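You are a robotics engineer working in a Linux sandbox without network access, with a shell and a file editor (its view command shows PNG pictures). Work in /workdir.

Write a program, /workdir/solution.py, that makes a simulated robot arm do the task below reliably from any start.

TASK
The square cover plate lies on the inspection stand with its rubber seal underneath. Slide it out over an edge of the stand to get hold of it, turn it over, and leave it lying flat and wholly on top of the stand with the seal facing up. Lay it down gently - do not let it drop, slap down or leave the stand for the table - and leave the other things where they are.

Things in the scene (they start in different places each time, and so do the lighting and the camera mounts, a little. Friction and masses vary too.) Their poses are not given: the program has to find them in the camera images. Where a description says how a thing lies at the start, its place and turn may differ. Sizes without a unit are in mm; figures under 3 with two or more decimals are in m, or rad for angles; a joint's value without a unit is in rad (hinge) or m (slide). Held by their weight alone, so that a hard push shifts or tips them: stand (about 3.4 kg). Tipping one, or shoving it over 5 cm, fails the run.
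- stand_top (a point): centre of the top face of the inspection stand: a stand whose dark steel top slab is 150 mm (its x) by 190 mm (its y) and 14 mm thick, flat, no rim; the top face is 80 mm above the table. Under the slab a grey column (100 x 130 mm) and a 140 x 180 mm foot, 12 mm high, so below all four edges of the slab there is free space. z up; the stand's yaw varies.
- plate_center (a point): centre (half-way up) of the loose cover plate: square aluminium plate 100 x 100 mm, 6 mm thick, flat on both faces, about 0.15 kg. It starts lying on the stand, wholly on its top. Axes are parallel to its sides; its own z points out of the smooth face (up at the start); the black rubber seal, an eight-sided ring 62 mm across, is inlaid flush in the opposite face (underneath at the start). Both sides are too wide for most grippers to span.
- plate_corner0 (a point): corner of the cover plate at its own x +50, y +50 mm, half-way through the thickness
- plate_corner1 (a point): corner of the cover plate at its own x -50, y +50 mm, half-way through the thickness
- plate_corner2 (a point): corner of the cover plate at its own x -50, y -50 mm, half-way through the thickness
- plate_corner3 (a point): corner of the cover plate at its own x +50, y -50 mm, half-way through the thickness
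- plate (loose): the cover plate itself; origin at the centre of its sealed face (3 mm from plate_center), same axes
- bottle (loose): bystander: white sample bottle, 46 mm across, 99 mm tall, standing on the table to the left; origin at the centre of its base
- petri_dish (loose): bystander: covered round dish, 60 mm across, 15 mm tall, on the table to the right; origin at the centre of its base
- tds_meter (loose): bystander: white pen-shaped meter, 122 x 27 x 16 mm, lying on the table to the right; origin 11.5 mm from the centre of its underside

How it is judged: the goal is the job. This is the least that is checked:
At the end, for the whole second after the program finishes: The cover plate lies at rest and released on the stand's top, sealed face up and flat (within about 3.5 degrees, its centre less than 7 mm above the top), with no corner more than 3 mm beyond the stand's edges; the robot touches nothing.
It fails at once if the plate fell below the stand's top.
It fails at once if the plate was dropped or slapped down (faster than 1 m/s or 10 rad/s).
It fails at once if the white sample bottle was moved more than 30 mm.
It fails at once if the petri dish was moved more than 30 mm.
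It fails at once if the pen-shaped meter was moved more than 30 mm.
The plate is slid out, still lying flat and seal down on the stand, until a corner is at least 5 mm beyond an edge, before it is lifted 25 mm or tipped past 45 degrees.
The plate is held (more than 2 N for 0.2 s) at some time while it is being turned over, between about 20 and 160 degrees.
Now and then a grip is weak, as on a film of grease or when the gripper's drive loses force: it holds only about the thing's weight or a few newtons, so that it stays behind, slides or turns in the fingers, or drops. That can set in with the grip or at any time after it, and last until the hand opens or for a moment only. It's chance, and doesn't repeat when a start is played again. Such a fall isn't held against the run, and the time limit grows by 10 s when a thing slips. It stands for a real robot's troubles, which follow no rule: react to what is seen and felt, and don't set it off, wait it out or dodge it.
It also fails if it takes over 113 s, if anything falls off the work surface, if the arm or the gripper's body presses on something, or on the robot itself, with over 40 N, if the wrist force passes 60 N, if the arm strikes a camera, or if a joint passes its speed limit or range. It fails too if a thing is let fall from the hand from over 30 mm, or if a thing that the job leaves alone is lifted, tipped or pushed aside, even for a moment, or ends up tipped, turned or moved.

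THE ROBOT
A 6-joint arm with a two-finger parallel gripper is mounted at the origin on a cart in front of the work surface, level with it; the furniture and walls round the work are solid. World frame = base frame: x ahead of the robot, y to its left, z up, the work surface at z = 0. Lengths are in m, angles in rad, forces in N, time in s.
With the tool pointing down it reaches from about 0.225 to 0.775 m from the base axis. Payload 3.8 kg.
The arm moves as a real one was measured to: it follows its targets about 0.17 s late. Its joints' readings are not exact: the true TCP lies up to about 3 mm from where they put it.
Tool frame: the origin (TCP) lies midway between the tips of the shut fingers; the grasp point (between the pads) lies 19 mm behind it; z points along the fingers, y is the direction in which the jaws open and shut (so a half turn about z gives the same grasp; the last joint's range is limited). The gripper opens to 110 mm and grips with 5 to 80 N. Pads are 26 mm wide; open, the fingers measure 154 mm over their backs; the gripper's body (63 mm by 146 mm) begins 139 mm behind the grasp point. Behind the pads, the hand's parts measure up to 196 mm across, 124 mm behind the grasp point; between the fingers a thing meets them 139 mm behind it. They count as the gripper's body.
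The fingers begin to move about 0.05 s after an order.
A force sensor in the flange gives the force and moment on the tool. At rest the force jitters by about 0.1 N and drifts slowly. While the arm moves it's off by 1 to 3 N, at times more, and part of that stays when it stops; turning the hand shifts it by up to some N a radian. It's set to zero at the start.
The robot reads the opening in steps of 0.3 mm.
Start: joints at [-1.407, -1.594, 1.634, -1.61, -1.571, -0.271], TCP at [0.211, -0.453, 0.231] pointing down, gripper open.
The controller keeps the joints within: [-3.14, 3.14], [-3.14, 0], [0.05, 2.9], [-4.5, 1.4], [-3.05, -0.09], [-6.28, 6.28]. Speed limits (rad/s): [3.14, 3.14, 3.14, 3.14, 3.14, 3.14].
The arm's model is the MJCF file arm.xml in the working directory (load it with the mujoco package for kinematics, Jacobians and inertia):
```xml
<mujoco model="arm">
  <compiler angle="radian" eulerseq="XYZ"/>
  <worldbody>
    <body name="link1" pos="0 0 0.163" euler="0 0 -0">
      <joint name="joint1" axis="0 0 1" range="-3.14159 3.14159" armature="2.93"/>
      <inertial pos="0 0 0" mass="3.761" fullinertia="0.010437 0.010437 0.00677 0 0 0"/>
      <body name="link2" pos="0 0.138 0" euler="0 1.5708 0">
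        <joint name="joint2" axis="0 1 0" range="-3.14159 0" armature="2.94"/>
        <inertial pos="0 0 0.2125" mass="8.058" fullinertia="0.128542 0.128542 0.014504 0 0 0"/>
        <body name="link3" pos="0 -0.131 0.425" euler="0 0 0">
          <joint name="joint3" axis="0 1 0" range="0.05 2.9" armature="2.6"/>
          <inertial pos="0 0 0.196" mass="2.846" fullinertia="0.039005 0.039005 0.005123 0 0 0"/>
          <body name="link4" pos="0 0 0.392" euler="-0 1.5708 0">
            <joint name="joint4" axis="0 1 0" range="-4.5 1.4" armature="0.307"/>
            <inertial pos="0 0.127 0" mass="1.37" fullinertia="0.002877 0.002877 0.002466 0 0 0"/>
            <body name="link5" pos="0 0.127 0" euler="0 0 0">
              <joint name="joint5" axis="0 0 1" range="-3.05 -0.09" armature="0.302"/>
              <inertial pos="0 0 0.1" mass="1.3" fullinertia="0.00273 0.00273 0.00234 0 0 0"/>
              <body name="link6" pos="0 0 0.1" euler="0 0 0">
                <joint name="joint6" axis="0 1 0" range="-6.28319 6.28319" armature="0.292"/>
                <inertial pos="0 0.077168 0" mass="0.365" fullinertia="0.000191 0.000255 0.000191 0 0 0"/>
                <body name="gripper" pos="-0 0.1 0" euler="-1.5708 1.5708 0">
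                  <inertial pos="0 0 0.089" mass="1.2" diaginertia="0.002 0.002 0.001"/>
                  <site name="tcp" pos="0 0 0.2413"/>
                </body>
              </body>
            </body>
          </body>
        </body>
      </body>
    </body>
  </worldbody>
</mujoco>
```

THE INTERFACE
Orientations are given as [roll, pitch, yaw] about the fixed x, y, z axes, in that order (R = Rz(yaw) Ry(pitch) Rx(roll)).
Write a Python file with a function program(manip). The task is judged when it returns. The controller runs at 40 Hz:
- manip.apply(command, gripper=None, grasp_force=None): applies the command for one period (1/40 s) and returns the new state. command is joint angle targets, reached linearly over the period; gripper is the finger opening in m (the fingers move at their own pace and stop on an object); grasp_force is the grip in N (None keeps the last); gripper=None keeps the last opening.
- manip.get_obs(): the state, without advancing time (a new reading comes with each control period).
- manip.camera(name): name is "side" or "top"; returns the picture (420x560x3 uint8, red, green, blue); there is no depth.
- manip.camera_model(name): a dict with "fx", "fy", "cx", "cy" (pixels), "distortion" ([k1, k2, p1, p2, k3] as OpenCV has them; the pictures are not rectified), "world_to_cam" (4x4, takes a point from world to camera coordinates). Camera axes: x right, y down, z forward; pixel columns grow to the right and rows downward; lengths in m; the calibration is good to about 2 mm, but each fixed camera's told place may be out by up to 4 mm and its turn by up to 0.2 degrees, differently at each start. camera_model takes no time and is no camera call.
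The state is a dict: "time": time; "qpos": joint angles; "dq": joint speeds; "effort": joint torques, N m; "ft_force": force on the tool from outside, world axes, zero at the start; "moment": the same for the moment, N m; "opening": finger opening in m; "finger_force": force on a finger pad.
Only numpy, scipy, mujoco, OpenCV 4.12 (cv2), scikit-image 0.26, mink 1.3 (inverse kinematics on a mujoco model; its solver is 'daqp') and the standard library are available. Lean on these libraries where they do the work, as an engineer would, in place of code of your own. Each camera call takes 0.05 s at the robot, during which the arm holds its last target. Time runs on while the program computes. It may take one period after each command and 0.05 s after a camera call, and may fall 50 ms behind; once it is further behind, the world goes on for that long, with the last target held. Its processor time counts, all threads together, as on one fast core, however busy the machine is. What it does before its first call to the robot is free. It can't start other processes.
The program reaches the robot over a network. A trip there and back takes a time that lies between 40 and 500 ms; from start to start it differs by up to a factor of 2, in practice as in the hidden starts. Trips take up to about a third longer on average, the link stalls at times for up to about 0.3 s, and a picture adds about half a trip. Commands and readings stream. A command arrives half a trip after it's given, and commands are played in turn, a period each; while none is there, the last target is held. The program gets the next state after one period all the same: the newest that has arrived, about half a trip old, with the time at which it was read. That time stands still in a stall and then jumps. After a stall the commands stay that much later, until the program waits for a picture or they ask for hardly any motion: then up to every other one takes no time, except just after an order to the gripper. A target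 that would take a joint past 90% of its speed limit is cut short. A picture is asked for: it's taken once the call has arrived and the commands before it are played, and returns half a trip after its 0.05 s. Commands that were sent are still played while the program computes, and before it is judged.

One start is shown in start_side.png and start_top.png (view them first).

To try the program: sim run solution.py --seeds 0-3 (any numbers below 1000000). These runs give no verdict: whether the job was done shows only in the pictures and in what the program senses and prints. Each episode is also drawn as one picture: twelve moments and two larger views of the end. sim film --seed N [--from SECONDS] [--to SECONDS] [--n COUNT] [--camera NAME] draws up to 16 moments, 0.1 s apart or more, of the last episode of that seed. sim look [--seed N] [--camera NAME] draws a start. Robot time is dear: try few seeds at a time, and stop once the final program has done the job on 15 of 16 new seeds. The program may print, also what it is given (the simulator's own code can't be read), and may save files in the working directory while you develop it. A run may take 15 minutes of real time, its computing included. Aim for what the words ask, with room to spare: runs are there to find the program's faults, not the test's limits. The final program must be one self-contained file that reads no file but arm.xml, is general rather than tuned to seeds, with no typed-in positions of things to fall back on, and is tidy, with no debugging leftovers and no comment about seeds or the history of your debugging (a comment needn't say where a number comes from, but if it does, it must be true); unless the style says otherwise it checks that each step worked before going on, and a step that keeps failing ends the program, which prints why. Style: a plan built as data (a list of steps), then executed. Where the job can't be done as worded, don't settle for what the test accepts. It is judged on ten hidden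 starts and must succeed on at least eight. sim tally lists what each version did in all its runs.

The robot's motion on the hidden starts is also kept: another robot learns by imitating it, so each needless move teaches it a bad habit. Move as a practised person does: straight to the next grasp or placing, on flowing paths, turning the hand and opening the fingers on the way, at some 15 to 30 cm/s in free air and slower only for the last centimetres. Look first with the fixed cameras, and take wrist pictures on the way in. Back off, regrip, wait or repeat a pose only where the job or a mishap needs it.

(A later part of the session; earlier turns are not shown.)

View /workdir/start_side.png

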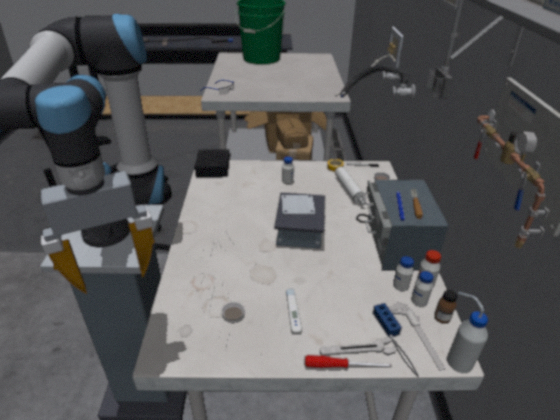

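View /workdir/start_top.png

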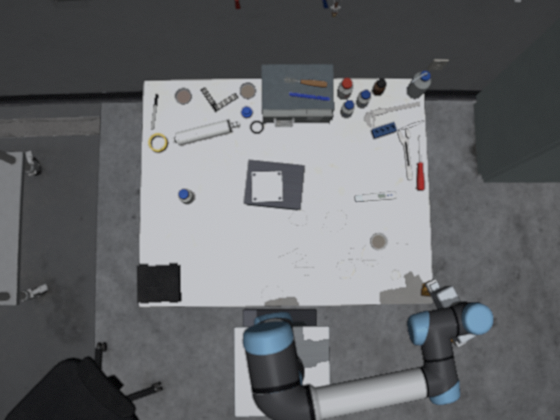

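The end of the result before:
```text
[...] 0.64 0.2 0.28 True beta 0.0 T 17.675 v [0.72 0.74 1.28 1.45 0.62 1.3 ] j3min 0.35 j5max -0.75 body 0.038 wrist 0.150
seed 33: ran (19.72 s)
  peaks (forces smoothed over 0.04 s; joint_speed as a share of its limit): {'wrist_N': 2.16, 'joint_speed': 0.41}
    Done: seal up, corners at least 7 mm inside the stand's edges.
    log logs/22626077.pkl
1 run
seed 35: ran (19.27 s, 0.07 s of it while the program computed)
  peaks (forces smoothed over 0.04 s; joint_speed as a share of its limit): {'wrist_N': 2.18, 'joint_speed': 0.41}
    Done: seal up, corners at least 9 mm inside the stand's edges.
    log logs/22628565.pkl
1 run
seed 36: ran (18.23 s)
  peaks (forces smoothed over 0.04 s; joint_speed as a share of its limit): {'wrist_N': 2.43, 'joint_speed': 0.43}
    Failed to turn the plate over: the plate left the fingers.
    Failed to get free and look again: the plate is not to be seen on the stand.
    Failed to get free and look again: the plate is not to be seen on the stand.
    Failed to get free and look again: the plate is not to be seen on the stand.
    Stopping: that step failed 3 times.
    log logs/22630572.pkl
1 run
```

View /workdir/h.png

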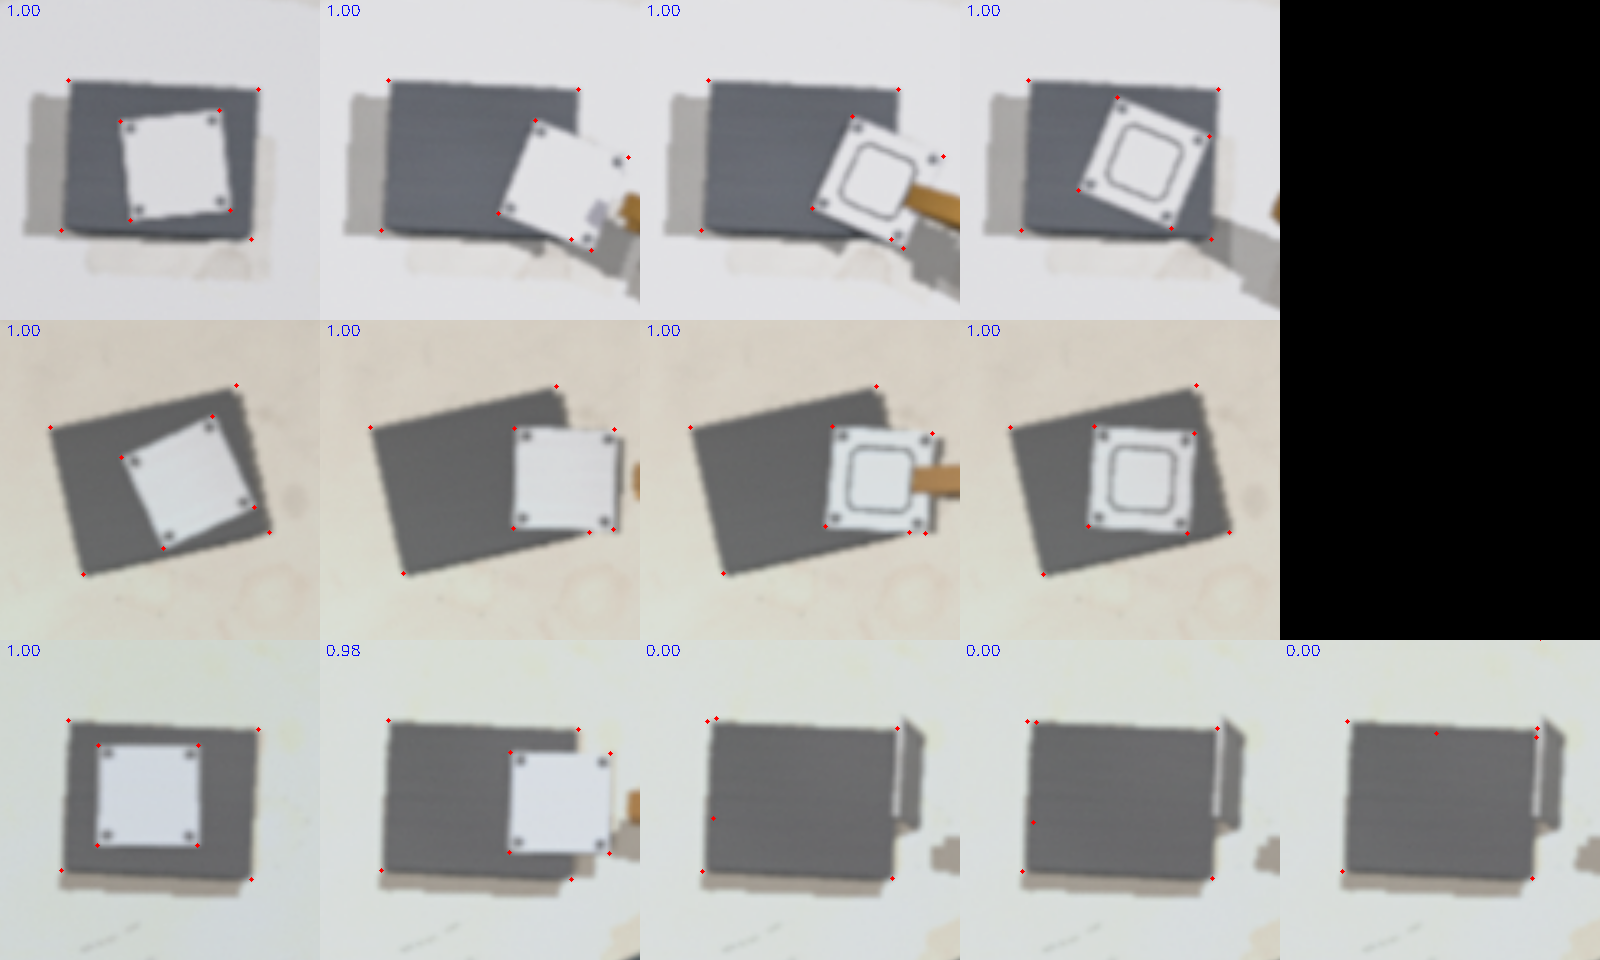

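```bash
cd /workdir; sim run solution.py --seeds 100-107 | grep -v 'drawn\|printed'
```

```text
seed 100: ran (19.52 s, 0.07 s of it while the program computed)
  peaks (forces smoothed over 0.04 s; joint_speed as a share of its limit): {'wrist_N': 2.21, 'joint_speed': 0.41}
    Done: seal up, corners at least 14 mm inside the stand's edges.
seed 101: ran (20.61 s, 0.07 s of it while the program computed)
  peaks (forces smoothed over 0.04 s; joint_speed as a share of its limit): {'wrist_N': 2.06, 'joint_speed': 0.41}
    Done: seal up, corners at least 12 mm inside the stand's edges.
seed 102: ran (19.82 s, 0.07 s of it while the program computed)
  peaks (forces smoothed over 0.04 s; joint_speed as a share of its limit): {'wrist_N': 1.51, 'joint_speed': 0.41}
    Done: seal up, corners at least 13 mm inside the stand's edges.
seed 103: ran (18.6 s, 0.07 s of it while the program computed)
  peaks (forces smoothed over 0.04 s; joint_speed as a share of its limit): {'wrist_N': 1.66, 'joint_speed': 0.41}
    Done: seal up, corners at least 13 mm inside the stand's edges.
seed 104: ran (19.74 s, 0.06 s of it while the program computed)
  peaks (forces smoothed over 0.04 s; joint_speed as a share of its limit): {'wrist_N': 2.04, 'joint_speed': 0.41}
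    Done: seal up, corners at least 11 mm inside the stand's edges.
seed 105: ran (20.93 s, 0.07 s of it while the program computed)
  peaks (forces smoothed over 0.04 s; joint_speed as a share of its limit): {'wrist_N': 2.31, 'joint_speed': 0.41}
    The plate slipped in the grip and touched the slab; the hand gave way.
    Done: seal up, corners at least 16 mm inside the stand's edges.
seed 106: ran (20.39 s, 0.07 s of it while the program computed)
  peaks (forces smoothed over 0.04 s; joint_speed as a share of its limit): {'wrist_N': 2.75, 'joint_speed': 0.41}
    Done: seal up, corners at least 12 mm inside the stand's edges.
seed 107: ran (20.02 s, 0.07 s of it while the program computed)
  peaks (forces smoothed over 0.04 s; joint_speed as a share of its limit): {'wrist_N': 2.21, 'joint_speed': 0.41}
    Done: seal up, corners at least 18 mm inside the stand's edges.
8 run
```

```bash
cd /workdir; sim run solution.py --seeds 108-115 | grep -v 'drawn\|printed'; python - <<'E'
import cv2,glob,numpy as np
t=[]
for k in range(100,116):
    im=cv2.imread(glob.glob(f'pics/film_*_{k}.png')[0]); c=cv2.resize(im[755:1005,150:520],None,fx=1.3,fy=1.3,interpolation=cv2.INTER_CUBIC); cv2.putText(c,str(k),(5,20),0,.7,(0,0,255),2); t.append(c)
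cv2.imwrite('h.png',np.vstack([np.hstack(t[i:i+4]) for i in range(0,16,4)]))
E
```

View /workdir/h.png

```text
seed 108: ran (19.85 s, 0.08 s of it while the program computed)
  peaks (forces smoothed over 0.04 s; joint_speed as a share of its limit): {'wrist_N': 1.52, 'joint_speed': 0.41}
    Done: seal up, corners at least 14 mm inside the stand's edges.
seed 109: ran (20.45 s, 0.07 s of it while the program computed)
  peaks (forces smoothed over 0.04 s; joint_speed as a share of its limit): {'wrist_N': 2.03, 'joint_speed': 0.41}
    Done: seal up, corners at least 14 mm inside the stand's edges.
seed 110: ran (20.64 s, 0.07 s of it while the program computed)
  peaks (forces smoothed over 0.04 s; joint_speed as a share of its limit): {'wrist_N': 2.95, 'joint_speed': 0.41}
    Done: seal up, corners at least 11 mm inside the stand's edges.
seed 111: ran (20.29 s, 0.06 s of it while the program computed)
  peaks (forces smoothed over 0.04 s; joint_speed as a share of its limit): {'wrist_N': 2.36, 'joint_speed': 0.41}
    Done: seal up, corners at least 11 mm inside the stand's edges.
seed 112: ran (19.84 s, 0.08 s of it while the program computed)
  peaks (forces smoothed over 0.04 s; joint_speed as a share of its limit): {'wrist_N': 1.57, 'joint_speed': 0.41}
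    Done: seal up, corners at least 13 mm inside the stand's edges.
seed 113: ran (19.42 s, 0.07 s of it while the program computed)
  peaks (forces smoothed over 0.04 s; joint_speed as a share of its limit): {'wrist_N': 2.36, 'joint_speed': 0.41}
    Done: seal up, corners at least 13 mm inside the stand's edges.
seed 114: ran (19.22 s, 0.07 s of it while the program computed)
  peaks (forces smoothed over 0.04 s; joint_speed as a share of its limit): {'wrist_N': 2.41, 'joint_speed': 0.41}
    Done: seal up, corners at least 15 mm inside the stand's edges.
seed 115: ran (19.67 s, 0.12 s of it while the program computed)
  peaks (forces smoothed over 0.04 s; joint_speed as a share of its limit): {'wrist_N': 1.69, 'joint_speed': 0.41}
    Done: seal up, corners at least 12 mm inside the stand's edges.
8 run
```

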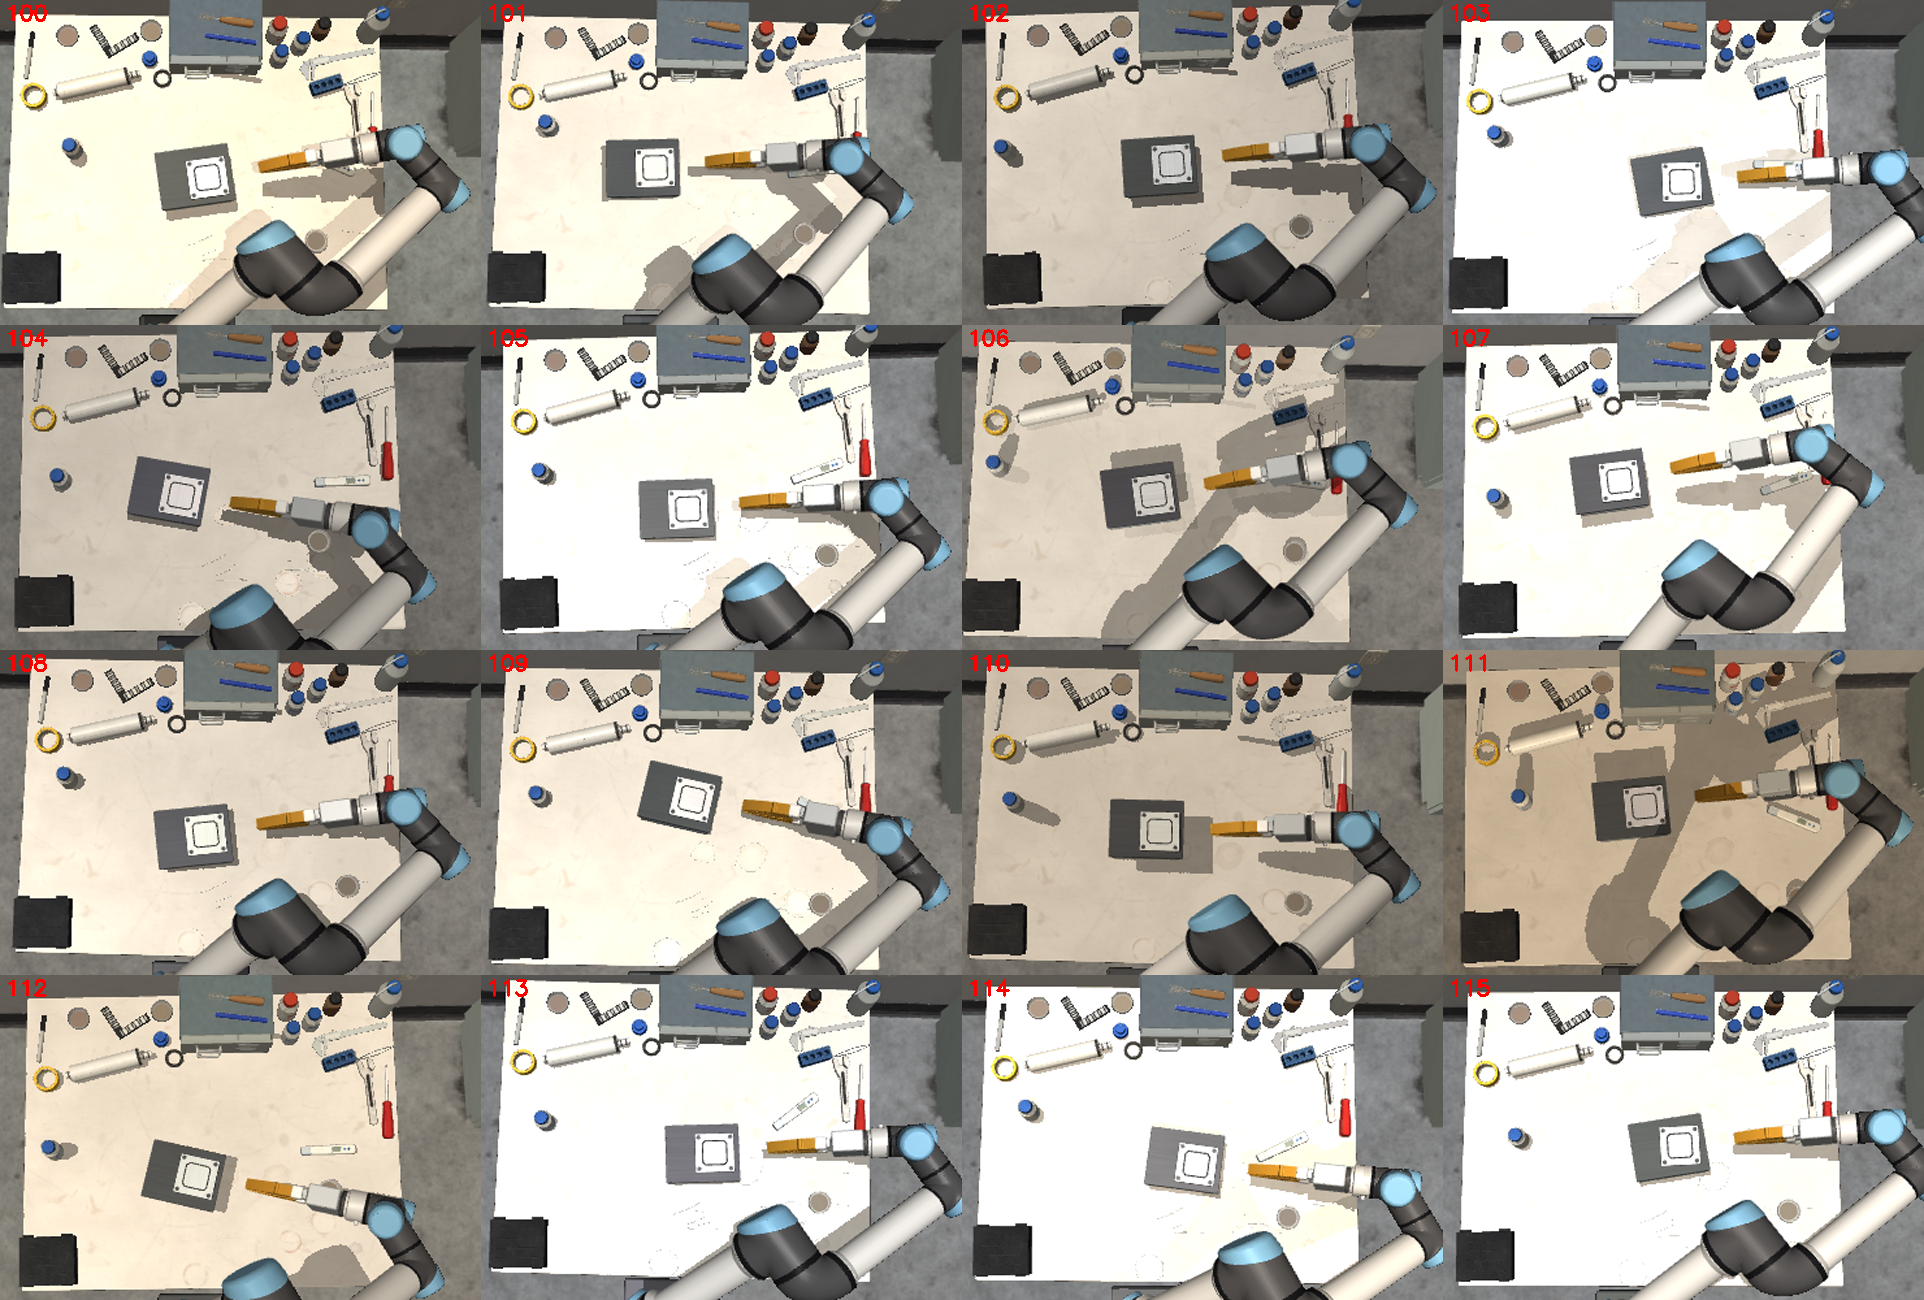

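```bash
cd /workdir; sim tally solution.py | tail -8; grep -n "print(\|open(\|seed" solution.py; wc -l solution.py; rm -rf dev*.py probe*.py old logs __pycache__; ls
```

```text
version 11, dev_drop120.py: 2 runs, on seeds 30-31; peak wrist force 2 N, highest fall 34 mm, largest shift of a thing to be left alone 0 mm
version 12, dev_obl.py: 2 runs, on seeds 32-33; peak wrist force 2 N, highest fall 0 mm, largest shift of a thing to be left alone 0 mm
version 13, dev_wp.py: 1 runs, on seeds 34; peak wrist force 3 N, highest fall 0 mm, largest shift of a thing to be left alone 0 mm
version 14, dev_loose.py: 1 runs, on seeds 35; peak wrist force 2 N, highest fall 0 mm, largest shift of a thing to be left alone 0 mm
version 15, dev_obl.py: 1 runs, on seeds 33; peak wrist force 2 N, highest fall 0 mm, largest shift of a thing to be left alone 0 mm
version 16, dev.py: 1 runs, on seeds 35; peak wrist force 2 N, highest fall 0 mm, largest shift of a thing to be left alone 0 mm
version 17, dev_drop60.py: 1 runs, on seeds 36; peak wrist force 2 N, highest fall 10 mm, largest shift of a thing to be left alone 0 mm
version 18, solution.py as it stands: 16 runs, on seeds 100-115; peak wrist force 3 N, highest fall 0 mm, largest shift of a thing to be left alone 0 mm
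280:    def inverse(self, position, rotation, seed):
281:        """Joint angles near the seed for a hand pose, or None."""
282:        self.kinematics.update(seed)
549:            print("The plate slipped in the grip and touched the slab; the hand gave way.")
700:            print(f"Stopping: {reason}.")
703:            print(f"Failed to {step.name}: {failure}.")
706:                print(f"Stopping: that step failed {MAX_TRIES} times.")
713:    print(f"Done: seal up, corners at least {job.margin() * 1000:.0f} mm inside the stand's edges.")
713 solution.py
arm.xml
data
h.png
kin.py
lg.py
logwrap.txt
mkdev.py
off.py
off2.py
pics
pv.py
side_c.png
side_f.png
solution.py
start_side.png
start_top.png
top_c.png
top_f.png
tv.py
view.py
vis.py
zz.py
```

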